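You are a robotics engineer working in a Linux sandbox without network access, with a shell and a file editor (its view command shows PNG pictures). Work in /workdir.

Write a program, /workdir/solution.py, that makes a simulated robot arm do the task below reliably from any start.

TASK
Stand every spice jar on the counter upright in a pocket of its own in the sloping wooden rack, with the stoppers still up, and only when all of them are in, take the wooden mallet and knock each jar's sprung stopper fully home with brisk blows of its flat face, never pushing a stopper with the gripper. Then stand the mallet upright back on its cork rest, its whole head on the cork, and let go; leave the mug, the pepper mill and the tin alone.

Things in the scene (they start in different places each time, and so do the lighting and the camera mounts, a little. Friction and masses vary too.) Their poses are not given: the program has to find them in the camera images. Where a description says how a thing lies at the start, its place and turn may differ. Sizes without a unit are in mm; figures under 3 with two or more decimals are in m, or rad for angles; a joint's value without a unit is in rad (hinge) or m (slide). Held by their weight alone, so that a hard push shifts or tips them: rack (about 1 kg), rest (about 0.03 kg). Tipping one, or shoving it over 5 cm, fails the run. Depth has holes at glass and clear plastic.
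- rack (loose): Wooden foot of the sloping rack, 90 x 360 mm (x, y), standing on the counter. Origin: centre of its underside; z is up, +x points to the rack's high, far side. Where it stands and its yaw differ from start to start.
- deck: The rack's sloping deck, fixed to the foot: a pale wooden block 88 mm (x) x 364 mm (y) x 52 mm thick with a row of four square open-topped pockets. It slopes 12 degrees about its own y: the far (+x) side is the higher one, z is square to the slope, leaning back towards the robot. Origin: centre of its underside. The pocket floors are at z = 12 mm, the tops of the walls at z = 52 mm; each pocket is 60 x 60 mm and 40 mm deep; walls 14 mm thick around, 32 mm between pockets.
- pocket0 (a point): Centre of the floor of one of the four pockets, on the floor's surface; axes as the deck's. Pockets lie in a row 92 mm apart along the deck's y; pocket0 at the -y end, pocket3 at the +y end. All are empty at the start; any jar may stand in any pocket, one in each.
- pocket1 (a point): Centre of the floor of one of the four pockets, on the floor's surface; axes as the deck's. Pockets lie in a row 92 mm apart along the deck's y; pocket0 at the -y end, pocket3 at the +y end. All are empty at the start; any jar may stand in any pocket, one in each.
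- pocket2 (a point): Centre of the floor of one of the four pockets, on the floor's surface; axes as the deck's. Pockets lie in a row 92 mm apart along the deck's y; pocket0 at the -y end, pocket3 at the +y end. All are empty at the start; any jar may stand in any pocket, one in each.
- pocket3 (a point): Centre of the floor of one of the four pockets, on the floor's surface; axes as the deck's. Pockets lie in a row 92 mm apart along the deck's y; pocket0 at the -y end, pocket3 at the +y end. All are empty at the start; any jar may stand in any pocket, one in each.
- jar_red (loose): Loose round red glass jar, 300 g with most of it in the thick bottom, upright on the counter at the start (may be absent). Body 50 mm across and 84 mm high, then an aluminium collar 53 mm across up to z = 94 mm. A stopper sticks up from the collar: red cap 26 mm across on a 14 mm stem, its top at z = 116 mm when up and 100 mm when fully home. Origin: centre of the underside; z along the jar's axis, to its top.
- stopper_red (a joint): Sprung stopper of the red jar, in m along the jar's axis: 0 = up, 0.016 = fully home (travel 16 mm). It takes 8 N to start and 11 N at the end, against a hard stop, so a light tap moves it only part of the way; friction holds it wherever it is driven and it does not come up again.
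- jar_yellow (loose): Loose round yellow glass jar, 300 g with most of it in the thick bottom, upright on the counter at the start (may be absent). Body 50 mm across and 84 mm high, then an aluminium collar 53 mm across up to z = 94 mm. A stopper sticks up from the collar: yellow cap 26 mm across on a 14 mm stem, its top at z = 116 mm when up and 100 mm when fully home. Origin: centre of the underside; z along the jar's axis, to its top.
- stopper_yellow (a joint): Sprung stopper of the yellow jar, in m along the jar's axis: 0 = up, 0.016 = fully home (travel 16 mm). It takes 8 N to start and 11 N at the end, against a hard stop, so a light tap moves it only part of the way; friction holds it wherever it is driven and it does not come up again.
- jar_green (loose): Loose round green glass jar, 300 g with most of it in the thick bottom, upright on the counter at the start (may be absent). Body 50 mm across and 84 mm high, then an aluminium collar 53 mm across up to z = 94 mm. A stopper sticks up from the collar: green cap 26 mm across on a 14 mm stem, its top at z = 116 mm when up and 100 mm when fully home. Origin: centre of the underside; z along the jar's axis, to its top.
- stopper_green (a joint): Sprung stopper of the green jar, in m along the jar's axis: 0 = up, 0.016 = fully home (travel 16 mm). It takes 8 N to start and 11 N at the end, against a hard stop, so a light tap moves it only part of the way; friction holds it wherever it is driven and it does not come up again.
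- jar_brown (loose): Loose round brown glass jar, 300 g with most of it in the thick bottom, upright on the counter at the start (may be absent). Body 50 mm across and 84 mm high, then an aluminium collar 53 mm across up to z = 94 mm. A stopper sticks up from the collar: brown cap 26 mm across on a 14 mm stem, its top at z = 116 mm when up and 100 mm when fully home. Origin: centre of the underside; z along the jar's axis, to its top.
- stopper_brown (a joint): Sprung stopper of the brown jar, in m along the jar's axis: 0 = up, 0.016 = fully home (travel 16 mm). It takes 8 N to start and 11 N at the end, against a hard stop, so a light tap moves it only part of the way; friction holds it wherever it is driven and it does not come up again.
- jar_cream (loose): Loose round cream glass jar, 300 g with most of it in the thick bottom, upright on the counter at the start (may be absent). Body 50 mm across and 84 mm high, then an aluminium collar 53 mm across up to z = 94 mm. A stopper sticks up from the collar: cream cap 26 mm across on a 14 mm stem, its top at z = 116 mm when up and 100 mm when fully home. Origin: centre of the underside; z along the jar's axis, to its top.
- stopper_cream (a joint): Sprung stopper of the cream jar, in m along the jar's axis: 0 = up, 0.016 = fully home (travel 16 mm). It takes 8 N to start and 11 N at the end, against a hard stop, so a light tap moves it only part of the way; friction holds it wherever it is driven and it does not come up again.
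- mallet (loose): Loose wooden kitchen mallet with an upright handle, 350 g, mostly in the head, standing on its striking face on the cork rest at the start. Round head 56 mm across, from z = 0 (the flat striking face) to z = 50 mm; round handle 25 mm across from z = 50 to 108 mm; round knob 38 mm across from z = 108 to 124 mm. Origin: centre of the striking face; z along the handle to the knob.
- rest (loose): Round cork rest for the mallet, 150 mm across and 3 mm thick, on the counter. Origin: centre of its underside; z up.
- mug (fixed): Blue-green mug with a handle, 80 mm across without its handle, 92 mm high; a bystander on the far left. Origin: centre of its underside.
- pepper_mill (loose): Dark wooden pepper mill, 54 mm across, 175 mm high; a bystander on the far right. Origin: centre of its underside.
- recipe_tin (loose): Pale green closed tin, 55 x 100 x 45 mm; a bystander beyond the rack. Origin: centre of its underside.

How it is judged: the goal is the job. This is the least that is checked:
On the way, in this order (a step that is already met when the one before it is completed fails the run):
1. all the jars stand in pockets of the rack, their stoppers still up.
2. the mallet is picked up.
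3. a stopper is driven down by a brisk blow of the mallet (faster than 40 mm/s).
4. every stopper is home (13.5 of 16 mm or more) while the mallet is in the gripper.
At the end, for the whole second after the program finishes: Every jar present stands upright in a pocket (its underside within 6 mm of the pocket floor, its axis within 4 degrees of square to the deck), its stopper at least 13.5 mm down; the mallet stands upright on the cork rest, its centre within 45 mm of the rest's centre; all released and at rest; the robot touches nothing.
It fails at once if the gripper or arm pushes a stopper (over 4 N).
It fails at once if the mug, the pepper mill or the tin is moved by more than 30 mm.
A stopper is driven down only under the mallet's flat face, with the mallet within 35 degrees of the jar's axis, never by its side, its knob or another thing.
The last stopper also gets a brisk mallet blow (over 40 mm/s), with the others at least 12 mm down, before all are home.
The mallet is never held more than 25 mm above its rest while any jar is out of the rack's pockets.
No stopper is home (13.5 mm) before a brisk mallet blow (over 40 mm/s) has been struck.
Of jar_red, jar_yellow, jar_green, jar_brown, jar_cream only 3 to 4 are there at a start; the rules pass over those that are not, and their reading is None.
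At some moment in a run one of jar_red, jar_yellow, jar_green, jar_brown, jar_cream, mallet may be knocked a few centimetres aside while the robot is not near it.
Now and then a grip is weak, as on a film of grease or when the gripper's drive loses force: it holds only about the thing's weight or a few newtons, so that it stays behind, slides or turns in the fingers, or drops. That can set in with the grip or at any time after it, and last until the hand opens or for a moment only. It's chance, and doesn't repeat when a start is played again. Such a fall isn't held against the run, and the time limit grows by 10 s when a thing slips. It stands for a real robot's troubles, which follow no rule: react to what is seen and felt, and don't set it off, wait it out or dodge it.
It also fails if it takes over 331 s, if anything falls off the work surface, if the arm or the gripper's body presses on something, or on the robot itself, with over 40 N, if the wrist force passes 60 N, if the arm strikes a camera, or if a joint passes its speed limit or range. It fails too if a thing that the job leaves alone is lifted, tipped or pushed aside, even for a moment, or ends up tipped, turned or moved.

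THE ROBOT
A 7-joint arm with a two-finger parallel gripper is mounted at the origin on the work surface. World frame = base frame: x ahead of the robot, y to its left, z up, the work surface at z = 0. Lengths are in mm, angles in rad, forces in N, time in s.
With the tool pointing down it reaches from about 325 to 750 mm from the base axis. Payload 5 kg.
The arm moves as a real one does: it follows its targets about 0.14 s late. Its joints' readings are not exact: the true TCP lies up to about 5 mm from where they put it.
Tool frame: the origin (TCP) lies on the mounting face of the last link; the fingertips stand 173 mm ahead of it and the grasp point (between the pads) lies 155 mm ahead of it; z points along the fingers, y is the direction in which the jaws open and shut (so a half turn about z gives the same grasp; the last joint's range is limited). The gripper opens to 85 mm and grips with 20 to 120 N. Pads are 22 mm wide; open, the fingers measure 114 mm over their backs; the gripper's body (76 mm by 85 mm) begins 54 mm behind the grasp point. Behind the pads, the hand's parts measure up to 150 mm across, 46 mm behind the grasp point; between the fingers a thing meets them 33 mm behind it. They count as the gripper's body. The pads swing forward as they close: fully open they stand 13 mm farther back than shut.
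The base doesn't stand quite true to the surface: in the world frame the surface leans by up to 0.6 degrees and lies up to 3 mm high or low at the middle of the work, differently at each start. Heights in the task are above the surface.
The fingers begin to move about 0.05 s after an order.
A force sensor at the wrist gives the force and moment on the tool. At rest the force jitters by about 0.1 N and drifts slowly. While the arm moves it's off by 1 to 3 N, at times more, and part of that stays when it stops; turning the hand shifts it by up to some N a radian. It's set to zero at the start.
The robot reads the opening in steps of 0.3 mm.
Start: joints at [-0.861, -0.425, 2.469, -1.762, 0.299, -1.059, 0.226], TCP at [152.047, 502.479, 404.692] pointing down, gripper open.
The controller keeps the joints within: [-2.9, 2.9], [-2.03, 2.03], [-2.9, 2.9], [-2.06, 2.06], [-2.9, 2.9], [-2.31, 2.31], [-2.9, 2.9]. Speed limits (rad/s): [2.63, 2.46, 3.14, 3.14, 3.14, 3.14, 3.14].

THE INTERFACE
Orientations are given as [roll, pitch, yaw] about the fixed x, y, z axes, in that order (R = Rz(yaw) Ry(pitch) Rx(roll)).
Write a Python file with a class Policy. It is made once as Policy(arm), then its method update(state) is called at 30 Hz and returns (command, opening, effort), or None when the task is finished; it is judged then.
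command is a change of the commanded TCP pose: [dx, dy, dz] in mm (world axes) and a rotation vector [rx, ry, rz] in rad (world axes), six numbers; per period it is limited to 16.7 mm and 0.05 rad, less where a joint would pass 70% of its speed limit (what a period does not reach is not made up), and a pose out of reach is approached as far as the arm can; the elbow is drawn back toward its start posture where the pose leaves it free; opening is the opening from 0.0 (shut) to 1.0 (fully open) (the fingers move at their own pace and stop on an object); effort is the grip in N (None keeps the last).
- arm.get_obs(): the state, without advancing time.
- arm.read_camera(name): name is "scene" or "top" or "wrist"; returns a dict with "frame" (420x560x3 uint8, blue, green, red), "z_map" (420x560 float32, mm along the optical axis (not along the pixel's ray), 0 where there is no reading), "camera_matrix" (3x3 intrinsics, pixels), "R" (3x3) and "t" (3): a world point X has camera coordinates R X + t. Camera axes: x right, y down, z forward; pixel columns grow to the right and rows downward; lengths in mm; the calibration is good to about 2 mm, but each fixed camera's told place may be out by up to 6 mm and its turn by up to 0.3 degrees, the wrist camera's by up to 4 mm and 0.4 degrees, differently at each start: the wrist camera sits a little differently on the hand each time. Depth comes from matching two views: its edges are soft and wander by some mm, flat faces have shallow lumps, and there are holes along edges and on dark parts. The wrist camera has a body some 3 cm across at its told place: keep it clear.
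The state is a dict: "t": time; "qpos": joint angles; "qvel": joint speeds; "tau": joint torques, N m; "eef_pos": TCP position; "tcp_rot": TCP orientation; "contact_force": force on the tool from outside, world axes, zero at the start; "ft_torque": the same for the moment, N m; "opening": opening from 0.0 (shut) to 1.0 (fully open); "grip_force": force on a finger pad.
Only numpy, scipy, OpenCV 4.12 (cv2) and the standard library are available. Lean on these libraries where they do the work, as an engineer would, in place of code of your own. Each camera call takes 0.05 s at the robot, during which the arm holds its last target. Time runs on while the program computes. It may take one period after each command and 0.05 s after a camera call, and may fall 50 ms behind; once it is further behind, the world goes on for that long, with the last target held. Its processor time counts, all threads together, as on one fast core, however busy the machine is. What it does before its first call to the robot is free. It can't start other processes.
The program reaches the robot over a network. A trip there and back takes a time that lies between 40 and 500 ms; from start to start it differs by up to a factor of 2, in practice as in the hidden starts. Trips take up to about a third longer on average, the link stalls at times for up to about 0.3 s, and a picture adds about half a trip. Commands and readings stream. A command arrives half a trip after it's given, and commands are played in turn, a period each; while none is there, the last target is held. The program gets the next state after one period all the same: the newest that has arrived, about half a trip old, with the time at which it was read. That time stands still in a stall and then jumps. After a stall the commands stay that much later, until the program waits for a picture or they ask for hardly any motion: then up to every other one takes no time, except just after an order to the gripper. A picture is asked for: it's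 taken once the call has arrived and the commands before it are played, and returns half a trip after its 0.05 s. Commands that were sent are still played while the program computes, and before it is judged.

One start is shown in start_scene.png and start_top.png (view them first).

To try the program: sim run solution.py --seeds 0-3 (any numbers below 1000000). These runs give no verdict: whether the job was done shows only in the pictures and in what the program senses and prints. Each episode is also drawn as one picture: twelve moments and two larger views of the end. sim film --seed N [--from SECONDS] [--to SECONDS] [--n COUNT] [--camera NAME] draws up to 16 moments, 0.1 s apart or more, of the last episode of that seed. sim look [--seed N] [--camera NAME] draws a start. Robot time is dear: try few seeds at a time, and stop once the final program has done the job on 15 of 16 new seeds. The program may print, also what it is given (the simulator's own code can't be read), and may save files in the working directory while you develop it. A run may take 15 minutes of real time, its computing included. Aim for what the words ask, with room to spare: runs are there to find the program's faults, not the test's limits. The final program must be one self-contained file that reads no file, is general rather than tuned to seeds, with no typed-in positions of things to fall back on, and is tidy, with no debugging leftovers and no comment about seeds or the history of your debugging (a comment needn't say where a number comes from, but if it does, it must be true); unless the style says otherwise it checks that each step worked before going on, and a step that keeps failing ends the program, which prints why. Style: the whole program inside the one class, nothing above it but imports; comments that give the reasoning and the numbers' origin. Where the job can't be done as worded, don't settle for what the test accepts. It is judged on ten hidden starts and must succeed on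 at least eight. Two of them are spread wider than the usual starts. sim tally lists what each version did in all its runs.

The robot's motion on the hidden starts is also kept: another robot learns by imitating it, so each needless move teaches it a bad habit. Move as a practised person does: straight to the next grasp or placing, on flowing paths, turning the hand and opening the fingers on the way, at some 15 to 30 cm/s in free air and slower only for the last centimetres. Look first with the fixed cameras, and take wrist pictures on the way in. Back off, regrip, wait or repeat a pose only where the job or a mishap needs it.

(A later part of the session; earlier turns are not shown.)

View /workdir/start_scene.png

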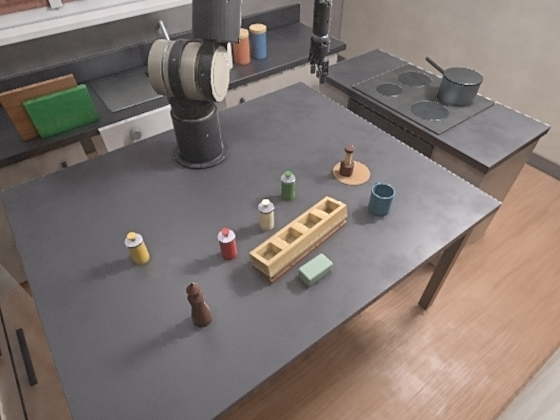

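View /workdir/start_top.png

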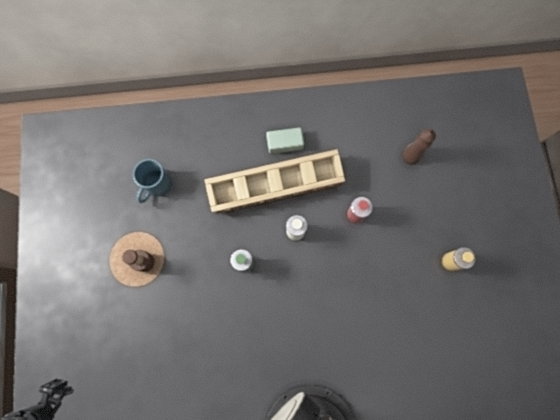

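```bash
cd /workdir; cat > solution.py <<'E'
import itertools
from types import SimpleNamespace

import cv2
import numpy as np
from scipy import ndimage, special
from scipy.optimize import least_squares, linear_sum_assignment
from scipy.spatial.transform import Rotation


class Policy:
    """Racks the spice jars, knocks their stoppers home and puts the mallet back.

    The top camera gives the layout to about a centimetre. Everything finer comes from
    wrist pictures taken on the way in. They show the held thing and its goal together,
    so the errors of the camera's mount and of the joint readings cancel.

    The job is one generator that yields a command per period. Lengths are in mm. A pose
    of the hand is its grasp point and a rotation matrix; a pose of a jar or the mallet
    is the centre of its underside (base) and its axis.
    """

    class Failure(Exception):
        """A step keeps failing: the program ends."""

    class Dropped(Exception):
        """The held thing has left the fingers."""

    DT = 1 / 30
    UP = np.array([0.0, 0.0, 1.0])
    TRIES = 5

    # The arm. Joint axes and link vectors are fitted to logged joint and TCP readings;
    # the last link reaches on to the grasp point. The limits are the task's.
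    GRASP_POINT = 155.0
    JOINT_AXES = np.array([[0, 0, 1], [0, 1, 0], [0, 0, 1], [0, -1, 0],
                           [0, 0, 1], [0, -1, 0], [0, 0, 1]], float)
    LINKS = np.array([[0, 110.5, 362.65], [0, 0, 421.18], [0, -95.67, 0], [0, 0, 340.23],
                      [0, -69.2, 0], [0, 0, 199.51], [0, 0, GRASP_POINT]])
    JOINT_RANGE = np.array([2.9, 2.03, 2.9, 2.06, 2.9, 2.31, 2.9])
    JOINT_SPEED = np.array([2.63, 2.46, 3.14, 3.14, 3.14, 3.14, 3.14])
    JAW = 85.0

    # Pace in free air. The arm rings by a few mm after a sharp stop, so it is kept gentle.
    SPEED = 270.0
    ACCELERATION = 750.0
    TURN_RATE = 1.1

    # Shapes from the task, as stacked cylinders (radius, bottom, top). `flat` is the part
    # whose top shows below the topmost disc; `sink` is how far that disc may be driven in.
    # A jar is gripped by its collar, which leaves its stopper 8 mm short of the 33 mm at
    # which it would meet the hand. The mallet is gripped by its knob, since the knob
    # leaves the pads no room on the handle. `ready` is the opening on the way in.
    JAR = SimpleNamespace(
        name="jar", parts=np.array([(25, 0, 84), (26.5, 84, 94), (7, 94, 110), (13, 110, 116)]),
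        flat=1, sink=16.0, height=116.0, grip_height=91.0, width=53.0, ready=74.0, effort=40.0)
    MALLET = SimpleNamespace(
        name="mallet", parts=np.array([(28.0, 0, 50), (12.5, 50, 108), (19, 108, 124)]),
        flat=0, sink=0.0, height=124.0, grip_height=113.0, width=38.0, ready=62.0, effort=50.0)

    # The deck and the cork, from the task. The rack's frame sits in the middle of its rim.
    SLOPE = np.radians(12)
    DECK_HALF = np.array([44.0, 182.0])
    POCKET_Y = np.array([-138.0, -46.0, 46.0, 138.0])
    POCKET_HALF = 30.0
    POCKET_DEPTH = 40.0
    CORK_RADIUS = 75.0
    CORK_THICKNESS = 3.0

    LOOK_BACK = 75.0    # from here a jar shows whole beyond the fingertips
    HOME = 15.0         # stopper travel that counts as fully home, of 16

    def __init__(self, arm):
        self.arm = arm
        self.state = arm.get_obs()
        self.pos, self.rot = self._measured_pose()      # the commanded pose
        self.start_pose = self.pos, self.rot
        self.start_joints = np.array(self.state["qpos"])
        self.opening, self.effort = self.JAW, 20.0
        self.held = None            # the thing in the hand
        self.in_hand = None         # its base and axis in the hand's frame
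        self.maybe_clipped = False  # the controller may have cut commands short
        self.mount = None           # the wrist camera's told pose in the hand's frame
        self.mount_error = np.zeros(3)
        self.table = np.zeros(3)    # z = a x + b y + c, as the wrist camera last saw it
        self.exit = self.UP, 0.0    # the straight stretch with which the next move begins
        self.jars, self.mallet, self.rack, self.cork, self.bystanders = [], None, None, None, None
        self.steps = self._job()

    def update(self, state):
        self.state = state
        try:
            command = next(self.steps)
        except StopIteration:
            return None
        except self.Failure as reason:
            print(f"Giving up: {reason}")
            return None
        return command, self.opening / self.JAW, self.effort

    # ------------------------------------------------------------------ the job

    def _job(self):
        self._calibrate_wrist_camera()
        self._survey()
        for _ in range(self.TRIES):
            while loose := [jar for jar in self.jars if jar.pocket is None]:
                yield from self._rack_jar(min(loose, key=lambda j: np.linalg.norm(j.base - self.pos)))
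            grasp = yield from self._approach(self.mallet)
            if self._jars_seen_in_rack():
                break
        else:
            raise self.Failure("the jars do not stay in the rack")
        yield from self._use_mallet(grasp)
        print(f"Done: {len(self.jars)} jars racked, their stoppers home, the mallet on its rest.")

    def _rack_jar(self, jar):
        """Brings one jar into a pocket, from wherever it stands, lies or falls."""
        for _ in range(self.TRIES):
            try:
                grasp = yield from self._approach(jar)
                if jar.pocket is not None:
                    return
                upright = self._stands(jar)
                yield from self._pick(jar, grasp)
                if upright:
                    if (yield from self._put_in_pocket(self._pocket_for(jar))):
                        return
                yield from self._stand_on_counter(self._free_spots())
            except self.Dropped:
                yield from self._after_drop()
        raise self.Failure("a jar could not be brought into the rack")

    def _use_mallet(self, grasp):
        """Strikes all stoppers and returns the mallet. A bad grip is renewed on the rest."""
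        mallet = self.mallet
        for _ in range(self.TRIES + 1):
            try:
                upright = self._stands(mallet)
                yield from self._pick(mallet, grasp)
                if upright and not self._all_home():
                    yield from self._strike_all()
                yield from self._stand_on_counter(None)
            except self.Dropped:
                yield from self._after_drop()
            if self._all_home() and (yield from self._mallet_seen_on_cork()):
                return
            grasp = yield from self._approach(mallet)
        raise self.Failure("the stoppers could not be struck home and the mallet put back")

    def _all_home(self):
        return all(jar.sunk >= self.HOME for jar in self.jars)

    def _stands(self, thing):
        return thing.axis[2] > np.cos(np.radians(25))

    def _pocket_for(self, jar):
        """The jar's pocket in the assignment that needs the least carrying."""
        loose = [j for j in self.jars if j.pocket is None]
        free = [k for k in range(4) if all(j.pocket != k for j in self.jars)]
        cost = [[np.sum((j.base - self._pocket_floor(k)) ** 2) for k in free] for j in loose]
        rows, columns = linear_sum_assignment(cost)
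        return next(free[c] for r, c in zip(rows, columns) if loose[r] is jar)

    def _pocket_floor(self, k):
        return self.rack.centre + self.rack.rot @ [0, self.POCKET_Y[k], -self.POCKET_DEPTH]

    def _pocket_holding(self, jar):
        """The pocket in which the jar stands square on the floor, or None."""
        for k in range(4):
            offset = (jar.base - self._pocket_floor(k)) @ self.rack.rot
            if (np.abs(offset) < (15, 15, 4)).all() and self._angle(jar.axis, self.rack.rot[:, 2]) < 0.06:
                return k
        return None

    # ------------------------------------------------------------------ picking and placing

    def _approach(self, thing):
        """Goes to just above the thing, finds it exactly, and returns the pose to grasp it in."""
        self.opening = max(self.opening, thing.kind.ready) if self.exit[1] else thing.kind.ready
        rot = self._plan_grasp(thing)
        for _ in range(2 * self.TRIES):
            yield from self._travel(self._grip_point(thing) + self.LOOK_BACK * self.UP, rot,
                                    opening=thing.kind.ready)
            view = yield from self._look()
            before = self._grip_point(thing)
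            if not self._locate(thing, view):
                yield from self._search(thing)
                rot = self._plan_grasp(thing)
                continue
            if thing is self.mallet:
                self._find_cork(view)
            else:
                thing.pocket = self._pocket_holding(thing)
                if thing.pocket is not None:
                    return None
            point = self._grip_point(thing)
            # The pads must lie flat on the thing: the jaw direction is squared to its axis.
            jaw = rot[:, 1] - (rot[:, 1] @ thing.axis) * thing.axis
            squared = self._turn_onto(rot[:, 1], jaw) @ rot
            # A standing thing stays put; a lying one may still be rolling.
            steady = np.linalg.norm(point - before) < (70 if self._stands(thing) else 4)
            clear = self._clearance(point[None], squared[None], thing.kind.ready, thing).min() > 3
            if clear and self._angle(-squared[:, 2], thing.axis) < (0.5 if self._stands(thing) else 1.2):
                if steady:
                    return point, squared
                rot = squared
            else:
                rot = self._plan_grasp(thing)
        raise self.Failure(f"no safe grasp of the {thing.kind.name} was found")

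    def _grip_point(self, thing):
        return thing.base + thing.kind.grip_height * thing.axis

    def _plan_grasp(self, thing):
        """The hand's rotation that has room and is easiest on the joints.

        The jaws may take any direction across the thing's axis, and the hand may lean about
        that direction. A little lean keeps the elbow off its limit at things near the base;
        a lying thing needs much, so that the hand is no flatter when it is stood up again.
        """
        standing = self._stands(thing)
        leans = np.radians([0, 7, 14, 21] if standing else [-60, -45, -30, 0, 30, 45, 60])
        spin, lean = np.array(list(itertools.product(np.radians(np.arange(-180, 180, 15)), leans))).T
        outward = self._hand_along(self.rack.rot[:, 0], self.UP)
        square = self._turn_onto(self.UP, thing.axis) @ outward
        if not standing:
            # One of the jaw directions must be exactly level.
            square = self._hand_along(self.UP, thing.axis)
        rots = square @ Rotation.from_euler("ZY", np.c_[spin, -lean]).as_matrix()
        keep = (rots[:, 2, 2] < -np.cos(np.radians(50))) & (np.abs(rots[:, 2, 1]) < 0.45)
        if standing:
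            keep &= np.abs(spin) < np.radians(125)
        rots, lean = rots[keep], lean[keep]
        points = np.tile(self._grip_point(thing), (len(rots), 1))
        room = self._clearance(points, rots, thing.kind.ready, thing)
        cost, joints = self._joint_cost(np.tile(self.state["qpos"], (len(rots), 1)), points, rots)
        # Obstacles are known to about 10 mm, so room is sought up to 20 mm.
        cost += 0.25 * np.maximum(20 - room[:, :-1].min(axis=1), 0) + 2 * np.maximum(4 - room.min(axis=1), 0)
        cost += 1.5 * np.abs(lean)
        if standing:
            k = 1 if thing is self.mallet else self._pocket_for(thing)
            normal = self.rack.rot[:, 2]
            at_rack = self._hand_along(self.rack.rot[:, 0], normal) @ Rotation.from_euler("y", -lean).as_matrix()
            goal = self._pocket_floor(k) + (thing.kind.grip_height + 70) * normal
            cost += self._joint_cost(joints, np.tile(goal, (len(rots), 1)), at_rack)[0]
        return rots[np.argmin(cost)]

    def _pick(self, thing, grasp):
        point, rot = grasp
        kind = thing.kind
        # Any shift to the side is made at the top, before the fingers are beside the thing.
        above = point + 45 * self.UP
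        path = np.vstack([self._bezier(self.pos, self.pos, above + 15 * self.UP, above), point])
        if not (yield from self._follow(path, rot, turn=(0, 0.4), speed=200, taper=(18, 4.5), guard=15)):
            self.held = thing
            raise self.Dropped
        yield from self._settle(1.5)
        # The pads swing forward as they shut and would press the thing into the counter:
        # close slowly and lightly, and squeeze only while lifting. They are told to stop
        # 9 mm inside the thing, so that they cannot shut on a stopper if it slips away.
        self.effort = 20.0
        while self.opening > kind.width - 9:
            self.opening -= 4.0 if self.opening > kind.width + 8 else 1.8
            yield from self._wait(self.DT)
        for _ in range(25):
            if self.state["grip_force"] > 10:
                break
            yield from self._wait(self.DT)
        self.held = thing
        self.in_hand = (thing.base - self.pos) @ self.rot, thing.axis @ self.rot
        self.effort = kind.effort if self._stands(thing) else 110.0
        # From a pocket or from beside the rack it must first rise straight.
        self.exit = self.UP, 15.0 if thing.base[2] < 15 else 50.0

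    def _carry_pose(self, base, axis, like):
        """The hand's pose, nearest in turn to `like`, that gives the held thing this pose."""
        rot = self._turn_onto(like @ self.in_hand[1], axis) @ like
        return base - rot @ self.in_hand[0], rot

    def _put_in_pocket(self, k):
        jar = self.held

        def goal(view):
            if view is not None:
                self._fit_rack(view, 3.5)
            return self._pocket_floor(k), self.rack.rot[:, 2]

        like = self._hand_along(self.rack.rot[:, 0], self.rack.rot[:, 2])
        if not (yield from self._put_down(goal, like, self.POCKET_DEPTH + 25)):
            return False
        jar.pocket = k
        return True

    def _stand_on_counter(self, spots):
        """Stands the held thing at the easiest of these spots, or else on the cork."""
        on_cork = spots is None
        spot, like = self._plan_stand(self.cork[None] if on_cork else spots)

        def goal(view):
            if on_cork and view is not None:
                self._find_cork(view)
            x, y = self.cork if on_cork else spot
            return (np.array([x, y, self.table @ [x, y, 1] + on_cork * self.CORK_THICKNESS]),
                    self._unit(np.r_[-self.table[:2], 1]))

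        if not (yield from self._put_down(goal, like, 35)):
            raise self.Failure(f"the {self.held.kind.name} could not be stood on the counter")

    def _free_spots(self):
        """Places on the counter near the hand, within easy reach, with the most room around."""
        grid = np.array(list(itertools.product(range(330, 650, 35), range(-455, 456, 35))), float)
        grid = grid[np.abs(np.hypot(*grid.T) - 540) < 70]
        obstacles = np.vstack([self._obstacles(self.held), [*self.cork, self.CORK_RADIUS, 0]])
        room = (np.linalg.norm(grid[:, None] - obstacles[:, :2], axis=2) - obstacles[:, 2]).min(axis=1)
        score = 8 * np.minimum(room, 75) - np.linalg.norm(grid - self.pos[:2], axis=1)
        return grid[np.argsort(-score)[:5]]

    def _plan_stand(self, spots):
        """The spot and the hand's rotation with which the held thing is most easily stood up."""
        level = self._carry_pose(np.zeros(3), self.UP, self.rot)[1]
        options = np.array([(*spot, yaw) for spot in spots for yaw in np.radians(np.arange(-180, 180, 20))])
        rots = Rotation.from_euler("z", options[:, 2]).as_matrix() @ level
        points = np.c_[options[:, :2], options[:, :2] @ self.table[:2] + self.table[2]] - rots @ self.in_hand[0]
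        room = self._clearance(points, rots, self.held.kind.ready, self.held).min(axis=1)
        cost = self._joint_cost(np.tile(self.state["qpos"], (len(rots), 1)), points, rots)[0]
        best = np.argmin(cost + 0.25 * np.maximum(20 - room, 0))
        return options[best, :2], rots[best]

    def _put_down(self, goal, like, hover):
        """Carries the held thing to `hover` above its goal, looks, lowers it and lets go.

        `goal(view)` gives the base and axis wanted, refined by the picture if there is one.
        """
        thing = self.held
        base, axis = goal(None)
        rot = self._carry_pose(base, axis, like)[1]
        for attempt in range(3):
            yield from self._travel(base + hover * axis - rot @ self.in_hand[0], rot)
            view = yield from self._look()
            self._measure_held(view)
            base, axis = goal(view)
            askew = self._angle(rot @ self.in_hand[1], axis)
            if askew < 0.06 or attempt == 0:
                rot = self._carry_pose(base, axis, rot)[1]
                if askew >= 0.06:
                    continue    # it has turned in the fingers: see whether it follows the hand
                askew = 0.0
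            # The arm is stiff (about 19 N/mm), so the thing is let go just short of touching.
            end = base + (0.8 + 26 * np.sin(askew)) * axis - rot @ self.in_hand[0]
            above = end + (hover - 17) * axis
            path = np.vstack([self._bezier(self.pos, self.pos, above + 6 * axis, above), end])
            arrived = yield from self._follow(path, rot, turn=(0, 0.3), speed=90, taper=(12, 4.0), guard=12)
            self.exit = axis, 0.0
            if arrived or (self._measured_pose()[0] - end) @ axis < 5:
                yield from self._settle(1.0, correct=False)
                yield from self._release(thing, base, axis)
                return True
            self.exit = axis, max(5.0, hover - (self.pos - end) @ axis - 10)
        return False

    def _release(self, thing, base, axis):
        self.held, thing.base, thing.axis = None, base, axis
        self.opening = thing.kind.ready
        for _ in range(30):
            yield from self._wait(self.DT)
            if self.state["opening"] * self.JAW > thing.kind.width + 3:
                break
        # Straight back until the fingertips are past the top of the thing.
        self.exit = axis, thing.kind.height - thing.kind.grip_height + 20

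    def _after_drop(self):
        """Opens the hand and assumes the thing below it, where the next look will seek it."""
        thing, self.held = self.held, None
        print(f"The {thing.kind.name} slipped at {self.state['t']:.1f} s; fetching it again.")
        x, y = self._measured_pose()[0][:2]
        thing.base, thing.axis = np.array([x, y, self.table @ [x, y, 1]]), self.UP
        self.opening = thing.kind.ready
        yield from self._wait(0.2)
        # It may have landed on something, so look from above anything it could stand on.
        yield from self._search(thing)

    # ------------------------------------------------------------------ striking

    def _strike_all(self):
        """Strikes the stoppers in a row; returns early if the grip has to be renewed.

        The mallet hides the jar right below it, so pictures are taken at the top of each
        swing, half a pitch to the side. There one picture shows the stopper just struck,
        the next one, and how the mallet sits in the hand.
        """
        row = sorted((j for j in self.jars if j.sunk < self.HOME), key=lambda j: -j.pocket)
        normal, side = self.rack.rot[:, 2], self.rack.rot[:, 1]
        like = self._hand_along(self.rack.rot[:, 0], normal)
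        gripped = self.in_hand

        def look_beside(jar, sign):
            face = jar.base + (self.JAR.height + 40) * normal + sign * 50 * side
            yield from self._travel(*self._carry_pose(face, normal, like))
            view = yield from self._look()
            self._measure_held(view)
            return view

        def grip_is_sound():
            return (abs((self.in_hand[0] - gripped[0]) @ gripped[1]) < 6
                    and self._angle(self.in_hand[1], gripped[1]) < 0.1)

        view = yield from look_beside(row[0], 1)
        for jar in row:
            blows = 0
            for _ in range(2 * self.TRIES):
                if not self._measure_racked(jar, view):
                    view = yield from look_beside(jar, 1.5)
                    continue
                if jar.sunk >= self.HOME:
                    break
                if not grip_is_sound() or blows == 3:
                    return
                yield from self._blow(jar, like)
                blows += 1
                view = yield from look_beside(jar, 1 if jar is row[-1] else -1)
            else:
                raise self.Failure("a jar in the rack cannot be seen")

    def _blow(self, jar, like):
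        """One blow along the jar's axis: brisk at the cap, spent at the stopper's hard stop."""
        axis = jar.axis
        end, rot = self._carry_pose(jar.base + (self.JAR.height - self.JAR.sink + self.SHORT) * axis, axis, like)
        above = end + 26 * axis
        path = np.vstack([self._bezier(self.pos, self.pos + 0.6 * ((above - self.pos) - ((above - self.pos) @ axis) * axis),
                                       above + 20 * axis, above), end])
        yield from self._follow(path, rot, turn=(0, 0.5), speed=180, taper=(14, 6.0), guard=30)
        yield from self._wait(0.1)
        self.exit = axis, 15.0

    SHORT = 1.5

    # ------------------------------------------------------------------ checks

    def _jars_seen_in_rack(self):
        """Checks from above that a jar stands in each filled pocket; frees those that do not."""
        view = self._view("top")
        for jar in self.jars:
            local = (view.points - self.rack.seen_from_top) @ self.rack.rot - [0, self.POCKET_Y[jar.pocket], 0]
            heights = local[np.hypot(local[:, 0], local[:, 1]) < 20, 2] + self.POCKET_DEPTH
            heights = heights[heights < 200]
            # Too few points means that the arm is in the way; the mallet's looks will tell then.
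            if len(heights) > 40 and not 88 < np.percentile(heights, 90) < 128:
                print("A jar is not standing in its pocket.")
                jar.pocket = None
        return all(jar.pocket is not None for jar in self.jars)

    def _mallet_seen_on_cork(self):
        """Draws the hand back and checks that the mallet stands with its whole head on the cork."""
        mallet = self.mallet
        if self.exit[1]:
            yield from self._travel(self.pos + self.LOOK_BACK * self.exit[0], self.rot)
        view = yield from self._look()
        if not self._locate(mallet, view):
            return False
        self._find_cork(view)
        return self._angle(mallet.axis, self.UP) < 0.06 and np.linalg.norm(mallet.base[:2] - self.cork) < 35

    # ------------------------------------------------------------------ seeing

    def _view(self, name):
        """A picture as world points, with their colours and their heights above the counter."""
        camera = self.arm.read_camera(name)
        depth, matrix = camera["z_map"], camera["camera_matrix"]
        # Soft depth edges smear points between near and far surfaces: drop the steep pixels.
        kernel = np.ones((3, 3), np.uint8)
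        step = cv2.dilate(depth, kernel) - cv2.erode(np.where(depth > 0, depth, 1e4).astype(np.float32), kernel)
        valid = (depth > 0) & (step < 0.04 * depth)
        if name == "wrist":
            valid[::2, ::2] = valid[1::2, 1::2] = False     # half the pixels are plenty this close
        v, u = np.nonzero(valid)
        z = depth[v, u]
        local = np.c_[(u - matrix[0, 2]) / matrix[0, 0] * z, (v - matrix[1, 2]) / matrix[1, 1] * z, z]
        eye = -camera["R"].T @ camera["t"]
        if name == "wrist":
            if self.mount is None:
                pos, rot = self._measured_pose()
                self.mount = (eye - pos) @ rot, camera["R"] @ rot
            # The camera's told pose gives the hand's pose at the very moment of the picture.
            rot = camera["R"].T @ self.mount[1]
            pos = eye - rot @ self.mount[0]
            eye = eye - rot @ self.mount_error
        else:
            pos, rot = self._measured_pose()
        points = local @ camera["R"] + eye
        in_hand = (points - pos) @ rot
        x, y, z = np.abs(in_hand[:, 0]), np.abs(in_hand[:, 1]), in_hand[:, 2]
        if name == "wrist":
            own = (z < 22) & (x < 32) & (y < 90) & ((y > self.state["opening"] * self.JAW / 2 - 1.5) | (z < -45))
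        else:
            own = (z < 40) & (x < 100) & (y < 100)
        # The counter within the arm's reach, without the arm's own foot.
        reach = np.hypot(points[:, 0], points[:, 1])
        keep = ~own & (reach > 180) & (reach < 950) & (points[:, 0] > 0) & (np.abs(points[:, 2] - 125) < 165)
        points, pixels = points[keep], (v[keep], u[keep])

        sample = points[::25]
        design = np.c_[sample[:, :2], np.ones(len(sample))]
        plane = self.table
        for tolerance in (20, 6, 2) if name == "wrist" else (25, 10, 7):
            near = np.abs(sample[:, 2] - design @ plane) < tolerance
            if near.sum() > 100:
                plane = np.linalg.lstsq(design[near], sample[near, 2], rcond=None)[0]
        heights = points[:, 2] - points[:, :2] @ plane[:2] - plane[2]
        if name == "wrist":
            self.table = plane
        else:
            # A fixed camera's heights are out by up to a centimetre; the counter is near z = 0.
            points[:, 2], eye[2] = heights, eye[2] - plane @ [eye[0], eye[1], 1]
        return SimpleNamespace(points=points, heights=heights, pixels=pixels, frame=camera["frame"],
                               eye=eye, pos=pos, rot=rot, own=in_hand[own])

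    def _look(self):
        if self.maybe_clipped:
            yield from self._wait(0.4)
            yield from self._settle(1.0)
        return self._view("wrist")

    def _calibrate_wrist_camera(self):
        """The open pads lie evenly about the tool's axis, which shows the mount's sideways error."""
        x, y, z = self._view("wrist").own.T
        on_pad = (np.abs(x) < 6) & (z > -27) & (z < -3) & (np.abs(np.abs(y) - self.JAW / 2) < 8)
        left, right = y[on_pad & (y > 0)], y[on_pad & (y < 0)]
        if min(len(left), len(right)) > 10:
            self.mount_error[1] = (np.median(left) + np.median(right)) / 2

    def _blobs(self, view, chosen, least, bridge=3):
        """Index arrays of the connected groups among the chosen points, the largest first."""
        index = np.flatnonzero(chosen)
        v, u = view.pixels[0][index], view.pixels[1][index]
        mask = np.zeros(view.frame.shape[:2], np.uint8)
        mask[v, u] = 1
        labels = cv2.connectedComponents(cv2.dilate(mask, np.ones((bridge, bridge), np.uint8)))[1][v, u]
        counts = np.bincount(labels, minlength=1)
        return [index[labels == k] for k in np.argsort(-counts) if counts[k] >= least]

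    def _wooden(self, view):
        """Wood and cork are clearly redder than they are blue; the counter is grey."""
        blue, _, red = view.frame[view.pixels].astype(float).T
        return red > 1.18 * blue + 10

    def _survey(self):
        for name in ("top", "top", "scene"):
            if self._read_layout(self._view(name)):
                return
        raise self.Failure("the rack, the mallet on its rest and three or four jars were not all found")

    def _read_layout(self, view):
        points, heights = view.points, view.heights
        self.cork = None
        self._find_cork(view)
        # Only the jars (116), the mallet (127) and the pepper mill (175) rise above 100 mm.
        peaks = []
        for blob in self._blobs(view, heights > 99, 15):
            top = heights[blob].max()
            if 105 < top < 150:
                peaks.append(points[blob[heights[blob] > top - 14], :2].mean(axis=0))
        tall = points[(heights > 150) & (heights < 200)][::5, :2]
        peaks = [p for p in peaks if not len(tall) or np.linalg.norm(tall - p, axis=1).min() > 35]
        if self.cork is None or not 4 <= len(peaks) <= 5:
            return False
        peaks.sort(key=lambda p: np.linalg.norm(p - self.cork))
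        self.mallet, *self.jars = [
            SimpleNamespace(kind=self.JAR if i else self.MALLET, base=np.r_[p, 0.0], axis=self.UP,
                            pocket=None, sunk=0.0) for i, p in enumerate(peaks)]
        apart = (heights > 22) & (heights < 200)
        for p in peaks:
            apart[apart] = np.linalg.norm(points[apart, :2] - p, axis=1) > 42

        wood = self._blobs(view, apart & (heights > 50) & (heights < 99) & self._wooden(view), 400, bridge=5)
        if not wood:
            return False
        centre, size, degrees = cv2.minAreaRect(points[wood[0], :2].astype(np.float32))
        # The rack's x is its short side, and its high side is the far one.
        yaw = (np.radians(degrees + 90 * (size[0] > size[1])) + np.pi / 2) % np.pi - np.pi / 2
        self.rack = SimpleNamespace(centre=np.r_[centre, np.median(heights[wood[0]])],
                                    rot=Rotation.from_euler("ZY", [yaw, -self.SLOPE]).as_matrix())
        if not self._fit_rack(view, 10):
            return False
        self.rack.seen_from_top = self.rack.centre

        # Whatever else stands on the counter is to be avoided, in columns on a 25 mm grid.
        others = points[apart & ~self._on_rack(points, 18)]
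        cells, which, counts = np.unique(np.round(others[:, :2] / 25), axis=0, return_inverse=True,
                                         return_counts=True)
        tops = ndimage.maximum(others[:, 2], which.ravel(), np.arange(len(cells)))
        self.bystanders = np.c_[25 * cells, np.full(len(cells), 18.0), tops + 6][counts >= 5]
        return True

    def _on_rack(self, points, margin):
        local = (points - self.rack.centre) @ self.rack.rot
        # The foot lies up to 20 mm off to the near side of the sloping rim.
        return ((np.abs(local[:, 1]) < self.DECK_HALF[1] + margin) & (local[:, 2] < margin)
                & (local[:, 0] < self.DECK_HALF[0] + margin)
                & (local[:, 0] > -self.DECK_HALF[0] - margin - 20 * (points[:, 2] < 30)))

    def _find_cork(self, view):
        """The cork is the flat brown patch that fills a circle of the right size."""
        for blob in self._blobs(view, (view.heights < 11) & self._wooden(view), 300):
            centre, radius = cv2.minEnclosingCircle(view.points[blob, :2].astype(np.float32))
            if abs(radius - self.CORK_RADIUS) < 9 and np.linalg.eigvalsh(np.cov(view.points[blob, :2].T))[0] > 20 ** 2:
                self.cork = np.array(centre)
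                return

    def _fit_rack(self, view, tolerance):
        """Fits the rim's plane to the points on it, then the rim's outline within that plane."""
        centre, rot = self.rack.centre, self.rack.rot
        local = (view.points - centre) @ rot
        points = view.points[(np.abs(local[:, :2]) < self.DECK_HALF + 70).all(axis=1)]
        points = points[::max(1, len(points) // 5000)]
        for band in (12, 5, tolerance / 2):
            local = (points - centre) @ rot
            rim = local[(np.abs(local[:, 2]) < band) & (np.abs(local[:, :2]) < self.DECK_HALF + 8).all(axis=1)]
            if len(rim) < 150:
                return False
            a, b, c = np.linalg.lstsq(np.c_[rim[:, :2], np.ones(len(rim))], rim[:, 2], rcond=None)[0]
            centre = centre + c * rot[:, 2]
            if tolerance < 5:   # only the wrist camera is fine enough to improve on the known slope
                rot = rot @ Rotation.from_rotvec([b, -a, 0]).as_matrix()

        # Each ray that gets as far as the rim's plane either ends there or passes through.
        local, eye = (points - centre) @ rot, (view.eye - centre) @ rot
        local = local[local[:, 2] < tolerance]
        crossing = eye[:2] + (local[:, :2] - eye[:2]) * (eye[2] / (eye[2] - local[:, 2:]))
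        near = (np.abs(crossing) < self.DECK_HALF + 20).all(axis=1)
        crossing, hit = crossing[near], local[near, 2] > -tolerance

        def misfit(shift, softness):
            x, y = (crossing - shift[:2]).T
            x, y = np.abs(x + shift[2] / 150 * y), y - shift[2] / 150 * x
            inside = np.minimum(self.DECK_HALF[0] - x, self.DECK_HALF[1] - np.abs(y))
            from_pocket = np.maximum(x, np.abs(np.abs(np.abs(y) - 92) - 46)) - self.POCKET_HALF
            return special.expit(np.minimum(inside, from_pocket) / softness) - hit

        shift = np.zeros(3)     # x, y, and the yaw as mm at 150 mm from the centre
        for softness in (4.0, 1.2):
            fit = least_squares(misfit, shift, args=(softness,), method="lm", ftol=1e-3, diff_step=None)
            shift = fit.x
        if np.mean(np.abs(fit.fun) > 0.5) > 0.2:
            return False
        self.rack.centre = centre + rot[:, :2] @ shift[:2]
        self.rack.rot = rot @ Rotation.from_rotvec([0, 0, shift[2] / 150]).as_matrix()
        return True

    def _fit_top(self, view, kind, top, axis, above=12.0):
        """The pose of a thing seen from above, from its top disc and the flat below that.

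        `top` is a guess of the disc's centre. Returns base, axis and how far the disc is
        driven in, or None. Side walls are not used: their depth is blurred too much.
        """
        radius, disc_bottom, _ = kind.parts[-1]
        flat_radius, _, flat_height = kind.parts[kind.flat]
        gap = kind.height - flat_height
        points = view.points[(np.abs(view.points[:, :2] - top[:2]) < 65).all(axis=1)]
        for first, band in ((True, 4.0), (False, 2.5), (False, 2.5)):
            along = (points - top) @ axis
            across = points - top - along[:, None] * axis
            distance = np.linalg.norm(across, axis=1)
            window = (along < above) & (along > -32) if first else np.abs(along) < 5
            inner = window & (distance < radius + 5)
            if inner.sum() < 30:
                return None
            level = np.percentile(along[inner], 93)
            disc = inner & (np.abs(along - level) < band)
            level = np.median(along[disc])
            flat = ((distance < flat_radius - 3) & (level - along > gap - kind.sink - 2.5 - 5 * (gap > 30))
                    & (level - along < gap + 7))
            if flat.sum() < 30:
                return None
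            flat &= np.abs(along - np.median(along[flat])) < band + 2 * first
            # Both are square to the axis: one slope, two heights.
            used = flat | (disc & (first | (distance < radius - 2)))
            design = np.c_[across[used], disc[used], flat[used]]
            weights = np.ones(used.sum())
            for _ in range(2):
                solution = np.linalg.lstsq(design * weights[:, None], along[used] * weights, rcond=1e-6)[0]
                weights = 1 / np.hypot(1, (design @ solution - along[used]) / 0.7)
            top, axis = points[disc].mean(axis=0), self._unit(axis - solution[:3])
            top = top + ((points[disc] - top) @ axis)[distance[disc] < radius].mean() * axis if not first else top
        sunk = gap - (solution[3] - solution[4])
        spread = np.sqrt(2 * np.mean(np.sum((points[disc] - top) ** 2, axis=1)))
        if not (-2.5 < sunk < kind.sink + 2.5 and 0.7 < spread / radius < 1.25):
            return None
        # In depth the disc swallows its own side, so its outline is centred half its thickness down.
        ray = top - view.eye
        middle = top + ray * (kind.height - disc_bottom) / 2 / abs(ray @ axis)
        return middle - ((kind.height + disc_bottom) / 2 - sunk) * axis, axis, sunk

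    def _measure_held(self, view):
        kind = self.held.kind
        base, axis = view.pos + view.rot @ self.in_hand[0], view.rot @ self.in_hand[1]
        # A thing that turns in the fingers does so about the grasp point, and ends up hanging.
        for guess in (axis, self.UP):
            fit = self._fit_top(view, kind, view.pos + (kind.height - (view.pos - base) @ axis) * guess, guess, 22)
            if fit is not None:
                self.in_hand = (fit[0] - view.pos) @ view.rot, fit[1] @ view.rot
                return
        near = np.linalg.norm(view.points - (base + kind.height / 2 * axis), axis=1) < 85
        near &= (view.points - base) @ axis > -12
        fit = self._fit_body(view.points[near], kind, [(base, axis)])
        if fit is not None:
            self.in_hand = (fit[0] - view.pos) @ view.rot, fit[1] @ view.rot

    def _measure_racked(self, jar, view):
        fit = self._fit_top(view, jar.kind, jar.base + (self.JAR.height - 8) * jar.axis, jar.axis, 14)
        if fit is None:
            return False
        jar.base, jar.axis, jar.sunk = fit
        return True

    def _unexplained(self, view, thing, margin):
        """Which points lie above the counter on nothing that is known, apart from this thing."""
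        chosen = (view.heights > 14) & (view.heights < 215)
        chosen[chosen] = ~self._on_rack(view.points[chosen], margin / 2)
        points = view.points[chosen]
        known = np.zeros(len(points), bool)
        for x, y, radius, top in self._obstacles(thing, with_rack=False):
            known |= ((points[:, 0] - x) ** 2 + (points[:, 1] - y) ** 2 < (radius + margin) ** 2) & (points[:, 2] < top + margin)
        chosen[chosen] = ~known
        return chosen

    def _locate(self, thing, view):
        """Finds the thing in a wrist picture, the nearest to where it was. True if found."""
        kind, was = thing.kind, self._grip_point(thing)
        others = [o.base + o.kind.height * o.axis for o in (self.mallet, *self.jars) if o is not thing]
        tall = (view.heights > kind.height - 12) & (view.heights < 205)
        tops = []
        for blob in self._blobs(view, tall, 30):
            level = np.percentile(view.heights[blob], 97)
            top = view.points[blob[view.heights[blob] > level - 7]].mean(axis=0)
            if min(np.linalg.norm((top - other)[:2]) for other in others) > 25:
                tops.append(top)
        for top in sorted(tops, key=lambda t: np.linalg.norm(t - was)):
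            fit = self._fit_top(view, kind, top, self.UP)
            if fit is not None:
                thing.base, thing.axis = fit[:2]
                return True

        # It is not standing: try it lying along each unexplained heap, either way round.
        for blob in self._blobs(view, self._unexplained(view, thing, 10), 250, bridge=7)[:3]:
            points = view.points[blob]
            middle = points.mean(axis=0) - 17 * self.UP
            length = np.linalg.svd(points - points.mean(axis=0), full_matrices=False)[2][0]
            axes = [self._unit(sign * length + lift * self.UP) for sign in (1, -1) for lift in (0, 1)]
            fit = self._fit_body(points, kind, [(middle - 50 * axis, axis) for axis in axes])
            if fit is not None:
                thing.base, thing.axis = fit
                return True
        return False

    def _fit_body(self, points, kind, starts):
        """The best fit of the thing's whole surface from these first guesses, or None if poor."""
        if len(points) < 100:
            return None
        points = points[::max(1, len(points) // 350)]
        radii, middles, halves = kind.parts[:, 0], kind.parts[:, 1:].mean(axis=1), np.diff(kind.parts[:, 1:])[:, 0] / 2

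        def pose(x):
            axis = self._unit(x[3:])
            return x[:3] - 55 * axis, axis

        def distances(x):
            base, axis = pose(x)
            along = (points - base) @ axis
            out = np.linalg.norm(points - base - along[:, None] * axis, axis=1)[:, None] - radii
            beyond = np.abs(along[:, None] - middles) - halves
            return (np.hypot(np.maximum(out, 0), np.maximum(beyond, 0))
                    + np.minimum(np.maximum(out, beyond), 0)).min(axis=1)

        best = min((least_squares(distances, np.r_[base + 55 * axis, 50 * axis], loss="cauchy", f_scale=2.5,
                                  ftol=1e-3, max_nfev=25) for base, axis in starts), key=lambda fit: fit.cost)
        base, axis = pose(best.x)
        on_surface = np.abs(best.fun) < 3
        if on_surface.mean() < 0.65 or np.ptp(points[on_surface] @ axis) < 0.55 * kind.height:
            return None
        return base, axis

    def _search(self, thing):
        """Seeks a lost thing: from higher up, then with the fixed cameras, then with the arm aside."""
        rot = self._hand_along(self.rack.rot[:, 0], self.UP)
        for attempt in range(4):
            x, y = thing.base[:2] * np.clip(np.hypot(*thing.base[:2]), 450, 680) / np.hypot(*thing.base[:2])
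            if attempt == 0 and self.rot[2, 2] < -0.9:
                x, y, rot = *self.pos[:2], self.rot
            self.exit = self.UP, max(0.0, min(45.0, 240 - self.pos[2]))
            yield from self._travel(np.array([x, y, max(260.0, self.pos[2])]), rot, ignore=thing)
            if self._locate(thing, (yield from self._look())):
                return
            if attempt >= 2:
                yield from self._travel(*self.start_pose, ignore=thing)
            for name in ("top", "scene"):
                view = self._view(name)
                heaps = self._blobs(view, self._unexplained(view, thing, 26) & (view.heights > 25), 45)
                if heaps:
                    thing.base, thing.axis = np.r_[view.points[heaps[0], :2].mean(axis=0), 0.0], self.UP
                    break
            rot = self._hand_along(self.rack.rot[:, 0], self.UP)
        raise self.Failure(f"the {thing.kind.name} cannot be found")

    # ------------------------------------------------------------------ room and reach

    def _obstacles(self, ignore, with_rack=True):
        """Everything but `ignore`, as upright columns (x, y, radius, top)."""
        columns = [self.bystanders]
        for thing in (self.mallet, *self.jars):
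            if thing is not ignore:
                radii, bottoms, tops = thing.kind.parts.T
                radii, along = np.r_[radii, radii[0], radii[0]], np.r_[tops, 12, tops[0] / 2]
                centres = thing.base + along[:, None] * thing.axis
                columns.append(np.c_[centres[:, :2], radii, centres[:, 2] + radii * np.hypot(*thing.axis[:2])])
        if with_rack:
            rim = np.array([(x, y, 0) for x in (-32, 0, 32) for y in np.linspace(-170, 170, 18)])
            rim = self.rack.centre + rim @ self.rack.rot.T
            columns.append(np.c_[rim[:, :2], np.full(len(rim), 15.0), rim[:, 2]])
        return np.vstack(columns)

    def _clearance(self, points, rots, opening, ignore, carrying=False):
        """For each pose of the hand, the room left to each obstacle and, last, to the counter."""
        # The hand as balls (x, y, z, radius), after the task's measures: fingertips, fingers,
        # knuckles, body, wrist and camera.
        finger = opening / 2 + 5
        balls = [(0, side * y, z, r) for side in (1, -1)
                 for y, z, r in ((finger, 2, 12), (finger + 2, -18, 14), (finger + 8, -50, 22))]
        balls += [(0, 0, -95, 48), (0, 0, -165, 48), (*self.mount[0], 22)]
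        if carrying:
            balls += [(*(self.in_hand[0] + along * self.in_hand[1]), 31) for along in (24, 60)]
        balls = np.array(balls, float)
        centres = points[:, None] + balls[:, :3] @ rots.transpose(0, 2, 1)
        columns = self._obstacles(ignore)
        out = np.hypot(centres[..., :1] - columns[:, 0], centres[..., 1:2] - columns[:, 1]) - columns[:, 2]
        over = centres[..., 2:] - columns[:, 3]
        room = np.hypot(np.maximum(out, 0), np.maximum(over, 0))
        floor = centres[..., 2:] - centres[..., :2] @ self.table[:2, None] - self.table[2]
        return (np.concatenate([room, floor], axis=2) - balls[:, 3:]).min(axis=1)

    def _joint_cost(self, joints, points, rots):
        """Leads a model of the arm straight to each pose; returns the costs and the joints there.

        The cost is the joints' travel plus penalties for nearing a limit, a stretched elbow
        or a straight wrist (where joints would have to race), and for not getting there.
        """
        count, start, strain = len(joints), joints, 0.0
        for remaining in (8, 7, 6, 5, 4, 3, 2, 1, 1, 1):
            turns = Rotation.from_rotvec((joints[..., None] * self.JOINT_AXES).reshape(-1, 3))
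            turns = turns.as_matrix().reshape(count, 7, 3, 3)
            rot, pos, origins, axes = np.eye(3), np.zeros((count, 3)), [], []
            for i in range(7):
                rot = rot @ turns[:, i]
                origins.append(pos)
                axes.append(rot @ self.JOINT_AXES[i])
                pos = pos + rot @ self.LINKS[i]
            rot = rot * [-1, -1, 1]     # the tool's frame is the last link's, turned by half
            axes = np.stack(axes, axis=1)
            # Lengths count in units of 300 mm, to weigh like the angles.
            transposed = np.concatenate([np.cross(axes, pos[:, None] - np.stack(origins, axis=1)) / 300, axes], axis=2)
            jacobian = transposed.transpose(0, 2, 1)
            error = np.c_[(points - pos) / 300, Rotation.from_matrix(rots @ rot.transpose(0, 2, 1)).as_rotvec()]
            pull = 0.15 * (self.start_joints - joints)[..., None]
            wanted = error[..., None] / remaining - jacobian @ pull
            joints = joints + (pull + transposed @ np.linalg.solve(jacobian @ transposed + 1e-3 * np.eye(6), wanted))[..., 0]
            now = (np.maximum(np.abs(joints) - self.JOINT_RANGE + 0.1, 0).sum(axis=1)
                   + np.maximum(0.55 - np.abs(joints[:, 3]), 0) + np.maximum(0.4 - np.abs(joints[:, 5]), 0))
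            strain = np.maximum(strain, now)
        travel = np.abs(joints - start) @ [0.5, 0.5, 0.5, 0.5, 0.7, 0.7, 0.7]
        return travel + 6 * (strain + now) + 30 * np.linalg.norm(error, axis=1), joints

    # ------------------------------------------------------------------ moving

    def _travel(self, goal, rot, opening=None, ignore=None):
        """Moves on the shortest arc that keeps clear of everything, turning on the way."""
        (direction, rise), self.exit = self.exit, (self.UP, 0.0)
        distance = np.linalg.norm(goal - self.pos)
        turn = Rotation.from_matrix(rot @ self.rot.T).as_rotvec()
        if distance < 1 and np.linalg.norm(turn) < 0.01:
            return
        paths = []
        for extra, lift, drop in itertools.product((0, 35, 70, 110, 160), (0.15, 0.35), (0, 45, 90, 150)):
            corner = self.pos + (rise + extra) * direction
            lead = min(lift * distance, 300 * lift) if rise + extra else 0
            lead = min(lead, max((goal - corner) @ direction, 0) + 200 * lift - 30) if distance < 130 else lead
            paths.append((rise + extra, np.vstack([self.pos, self._bezier(corner, corner + lead * direction,
                                                                          goal + drop * self.UP, goal)])))
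        paths.sort(key=lambda p: self._lengths(p[1])[-1])

        best = None
        for straight, path in paths:
            lengths = self._lengths(path)
            span = min(straight / lengths[-1], 0.6) if lengths[-1] > 1 else 0, 1
            rots = Rotation.from_rotvec(np.outer(self._ease(lengths / max(lengths[-1], 1e-6), span), turn)).as_matrix() @ self.rot
            room = self._clearance(path[1:], rots[1:], self.opening, ignore or self.held, self.held is not None)
            # 20 mm of room, or as much as there is at the two ends, which cannot be helped.
            lack = np.max(np.minimum(20, np.minimum(room[-1], np.maximum(room[0], 5)) - 2) - room)
            if best is None or lack < best[0] - 2 or lack <= 0:
                best = lack, path, span
            if lack <= 0:
                break
        yield from self._follow(best[1], rot, turn=best[2], opening=opening)

    def _follow(self, path, rot, turn=(0, 1), speed=SPEED, taper=None, guard=None, opening=None):
        """Runs along the path, turning to `rot` over the given share of it.

        `taper` = (v, k) limits the speed to v + k * (distance left), which lands the arm
        without overshoot. `guard` stops it, returning False, once the force has changed by
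        that many N. The fingers go to `opening` half way.
        """
        start_rot = self.rot
        rotvec = Rotation.from_matrix(rot @ start_rot.T).as_rotvec()
        angle = np.linalg.norm(rotvec)
        lengths = self._lengths(path)
        total = max(lengths[-1], 1e-6)
        share = np.linspace(0, 1, 121)
        points = np.stack([np.interp(share * total, lengths, c) for c in path.T], axis=1)
        turned = self._ease(share, turn)
        # Progress counts a turn as the way that would take as long at full speed.
        steps = np.hypot(total / 120, np.diff(turned) * angle * self.SPEED / self.TURN_RATE)
        limit = np.full(121, float(speed))
        bend = np.linalg.norm(np.diff(points, 2, axis=0), axis=1) / steps[1:] ** 2
        limit[1:-1] = np.minimum(speed, np.sqrt(1.3 * self.ACCELERATION / (ndimage.uniform_filter1d(bend, 9) + 1e-6)))
        limit[0] = limit[-1] = 0
        if taper:
            limit = np.minimum(limit, taper[0] + taper[1] * (1 - share) * total)
        progress = np.r_[0, np.cumsum(steps)]
        limit = np.sqrt(np.min(limit ** 2 + 2 * self.ACCELERATION * np.abs(progress - progress[:, None]), axis=1))
        times = np.r_[0, np.cumsum(2 * steps / (limit[1:] + limit[:-1]))]
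        # A moving mean over five periods rounds off the changes of acceleration.
        schedule = np.interp(np.arange(-3, times[-1] / self.DT + 5) * self.DT, times, share)
        schedule = np.convolve(schedule, np.ones(5) / 5, "valid")

        force = np.array(self.state["contact_force"])
        for s in schedule:
            if opening is not None and s > 0.5:
                self.opening = opening
            yield from self._command(np.array([np.interp(s, share, c) for c in points.T]),
                                     Rotation.from_rotvec(self._ease(s, turn) * rotvec).as_matrix() @ start_rot)
            if guard and np.linalg.norm(self.state["contact_force"] - force) > guard:
                # The target has run ahead of the arm: take it back to where the arm is.
                back = self._measured_pose()[0] - self.pos
                for _ in range(2):
                    yield from self._command(self.pos + back / 2 * min(1, 32 / np.linalg.norm(back)), self.rot)
                return False
        return True

    def _command(self, pos, rot):
        """One period's command; also watches the grip and the joints' speeds."""
        shift = (pos - self.GRASP_POINT * rot[:, 2]) - (self.pos - self.GRASP_POINT * self.rot[:, 2])
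        turn = Rotation.from_matrix(rot @ self.rot.T).as_rotvec()
        self.pos, self.rot = pos, rot
        yield np.r_[shift, turn]
        # The controller cuts commands short at 70 % of a joint's speed, or 16.7 mm a period.
        if np.max(np.abs(self.state["qvel"]) / self.JOINT_SPEED) > 0.6 or np.linalg.norm(shift) > 16.5:
            self.maybe_clipped = True
        if self.held is not None and self.state["opening"] * self.JAW < self.held.kind.width - 6.5:
            raise self.Dropped

    def _wait(self, seconds):
        for _ in range(round(seconds / self.DT)):
            yield from self._command(self.pos, self.rot)

    def _settle(self, tolerance, correct=True):
        """Lets the arm catch up with its target. If it stops elsewhere, the rest is made up."""
        for _ in range(15):
            if np.linalg.norm(self._measured_pose()[0] - self.pos) < tolerance:
                break
            yield from self._wait(self.DT)
        else:
            if correct:
                goal, rot = self.pos, self.rot
                self.pos, self.rot = self._measured_pose()
                yield from self._follow(np.array([self.pos, goal]), rot, speed=100, guard=15)
                yield from self._wait(0.2)
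        self.maybe_clipped = False

    def _measured_pose(self):
        rot = Rotation.from_euler("xyz", self.state["tcp_rot"]).as_matrix()
        return np.array(self.state["eef_pos"]) + self.GRASP_POINT * rot[:, 2], rot

    # ------------------------------------------------------------------ geometry

    @staticmethod
    def _unit(vector):
        return vector / np.linalg.norm(vector)

    @staticmethod
    def _angle(a, b):
        return np.arctan2(np.linalg.norm(np.cross(a, b)), a @ b)

    @staticmethod
    def _turn_onto(a, b):
        """The least rotation that turns direction a into direction b."""
        return Rotation.align_vectors([b], [a])[0].as_matrix()

    def _hand_along(self, camera_side, axis):
        """The hand's rotation pointing down this axis, with the camera (tool x) to that side."""
        x = self._unit(camera_side - (camera_side @ axis) * axis)
        return np.c_[x, np.cross(x, axis), -axis]

    @staticmethod
    def _bezier(a, b, c, d):
        u = np.linspace(0, 1, 33)[:, None]
        return (1 - u) ** 3 * a + 3 * u * (1 - u) ** 2 * b + 3 * u ** 2 * (1 - u) * c + u ** 3 * d

    @staticmethod
    def _lengths(path):
        return np.r_[0, np.cumsum(np.linalg.norm(np.diff(path, axis=0), axis=1))]

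    @staticmethod
    def _ease(share, span):
        u = np.clip((share - span[0]) / (span[1] - span[0]), 0, 1)
        return u * u * (3 - 2 * u)
E
cat > dev/off.py <<'E'
import sys,glob,time;sys.path.insert(0,'/workdir')
from lib import *
from solution import Policy
from scipy.spatial.transform import Rotation as Ro
class Arm:
    def __init__(s,d):s.d=d
    def get_obs(s):return s.d['obs']
    def read_camera(s,n):return s.d[n]
if __name__=='__main__':
  for f in sorted(glob.glob('../data/s*.pkl')):
    d=pickle.load(open(f,'rb'));p=Policy(Arm(d));t=time.time();p._calibrate_wrist_camera();t1=time.time();p._survey()
    print(f,round(t1-t,3),round(time.time()-t1,3),p.mount_error,p.cork,p.mallet.base,[j.base[:2] for j in p.jars],p.rack.centre,Ro.from_matrix(p.rack.rot).as_euler('ZYX',degrees=True),len(p.bystanders))
    for j in p.jars+[p.mallet]:
        t=time.time();R=p._plan_grasp(j);print('   ',np.hypot(*j.base[:2]).round(),Ro.from_matrix(R*[1,-1,-1]).as_euler('ZYX',degrees=True),round(time.time()-t,3))
  L,P=load('../data/ex.pkl');P={n:(k,o) for n,k,o in P}
  def view(n):
    d['wrist']=P[n][0];p.state=P[n][1];return p._view('wrist')
  for n in('mal0','mal1','jar0','jar1','jar2'):
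    th=p.mallet if n[0]=='m' else min(p.jars,key=lambda j:-j.base[1]);t=time.time();v=view(n);t1=time.time();print(n,p._locate(th,v),th.base,th.axis*57.3,t1-t,time.time()-t1);p._find_cork(v);print(p.cork)
  v=view('jar3');p.held=th;p.in_hand=(th.base-v.pos)@v.rot,th.axis@v.rot;print(p.in_hand)
  for n in('jar4','rack0','rack1','rack2'):
    v=view(n);t=time.time();p._measure_held(v);print(n,p.in_hand[0],p.in_hand[1]*57.3,time.time()-t)
    if n[0]=='r':t=time.time();print(p._fit_rack(v,3.5),p.rack.centre,Ro.from_matrix(p.rack.rot).as_euler('ZYX',degrees=True),time.time()-t)
E
cd dev; OMP_NUM_THREADS=1 python3 off.py
```

```text
../data/s0_881.pkl 0.043 0.574 [0.   0.99 0.  ] [474.82 448.85] [494.01 454.29   0.  ] [array([557.21,  48.3 ]), array([ 459.72, -118.5 ]), array([ 559.7 , -124.75]), array([ 492.81, -415.55])] [669.65 -73.29  70.14] [-12.02 -12.     0.1 ] 48
    559.0 [-12.02   7.    -0.  ] 0.028
    475.0 [-27.02  21.     0.  ] 0.025
    573.0 [-27.02  14.     0.  ] 0.026
    645.0 [-42.02   7.     0.  ] 0.026
    671.0 [32.98  0.    0.  ] 0.025
../data/s1_878.pkl 0.02 0.297 [ 0. -0.  0.] [488.79 328.74] [495.32 333.17   0.  ] [array([445.25, 134.02]), array([477.65,  49.9 ]), array([ 446.54, -124.09]), array([ 472.35, -228.09])] [631.19   6.21  70.09] [-10.06 -12.    -0.13] 48
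    465.0 [-25.06  14.     0.  ] 0.028
    480.0 [-25.06  14.     0.  ] 0.029
    463.0 [-10.06  21.     0.  ] 0.027
    525.0 [19.94 21.    0.  ] 0.029
    597.0 [19.94  0.    0.  ] 0.027
../data/s2_883.pkl 0.021 0.102 [ 0.   -0.38  0.  ] [391.57 347.62] [382.52 324.68   0.  ] [array([511.36, 125.6 ]), array([ 456.53, -132.65]), array([ 572.89, -143.1 ]), array([ 466.36, -253.5 ])] [683.11  25.42  71.47] [  2.29 -12.    -0.18] 61
    527.0 [ 2.29 14.    0.  ] 0.026
    475.0 [-12.71  21.     0.  ] 0.026
    590.0 [-12.71  14.     0.  ] 0.026
    531.0 [2.29 7.   0.  ] 0.028
    502.0 [32.29  7.    0.  ] 0.027
../data/s3_879.pkl 0.026 0.222 [0. 0. 0.] [564.17 437.26] [536.78 429.08   0.  ] [array([374.78, 212.49]), array([549.82, -32.26]), array([ 401.84, -335.34]), array([ 325.7 , -395.73])] [655.41  -7.92  69.75] [  9.88 -12.     0.07] 46
    431.0 [24.88 21.    0.  ] 0.027
    551.0 [-5.12 14.   -0.  ] 0.029
    523.0 [-5.12 21.    0.  ] 0.028
    513.0 [-20.12   7.     0.  ] 0.027
    687.0 [39.88  0.    0.  ] 0.027
mal0 True [544.64 423.46   1.72] [ 0.81  0.76 57.29] 0.26659560203552246 0.013031005859375
[568.8  429.03]
mal1 True [543.99 423.96   1.62] [ 1.12  0.32 57.29] 0.28265380859375 0.01246953010559082
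[568.42 428.73]
jar0 True [375.25 202.06   1.23] [ 1.2   0.65 57.28] 0.11532044410705566 0.011983633041381836
[568.42 428.73]
jar1 True [374.86 202.23   1.28] [ 1.37  0.56 57.28] 0.019969940185546875 0.0115966796875
[568.42 428.73]
jar2 True [374.46 201.86   0.89] [ 1.03  0.25 57.29] 0.020731687545776367 0.013825178146362305
[568.42 428.73]
(array([-4.12,  2.2 , 95.62]), array([ 0.02, -0.  , -1.  ]))
jar4 [-4.61 -2.77 95.26] [  1.12  -0.02 -57.29] 0.016465425491333008
rack0 [-5.18 -2.58 95.4 ] [  1.53  -0.12 -57.28] 0.014018774032592773
True [657.93 -17.19  73.84] [ 10.15 -11.35   0.01] 0.022602319717407227
rack1 [-5.2  -2.7  95.39] [  1.57  -0.08 -57.28] 0.014231443405151367
True [658.12 -16.9   73.94] [ 10.15 -11.15   0.04] 0.019427776336669922
rack2 [-5.16 -2.88 95.37] [  1.55  -0.02 -57.28] 0.014267683029174805
True [658.2  -16.75  74.2 ] [ 10.29 -11.15  -0.  ] 0.020584821701049805
```

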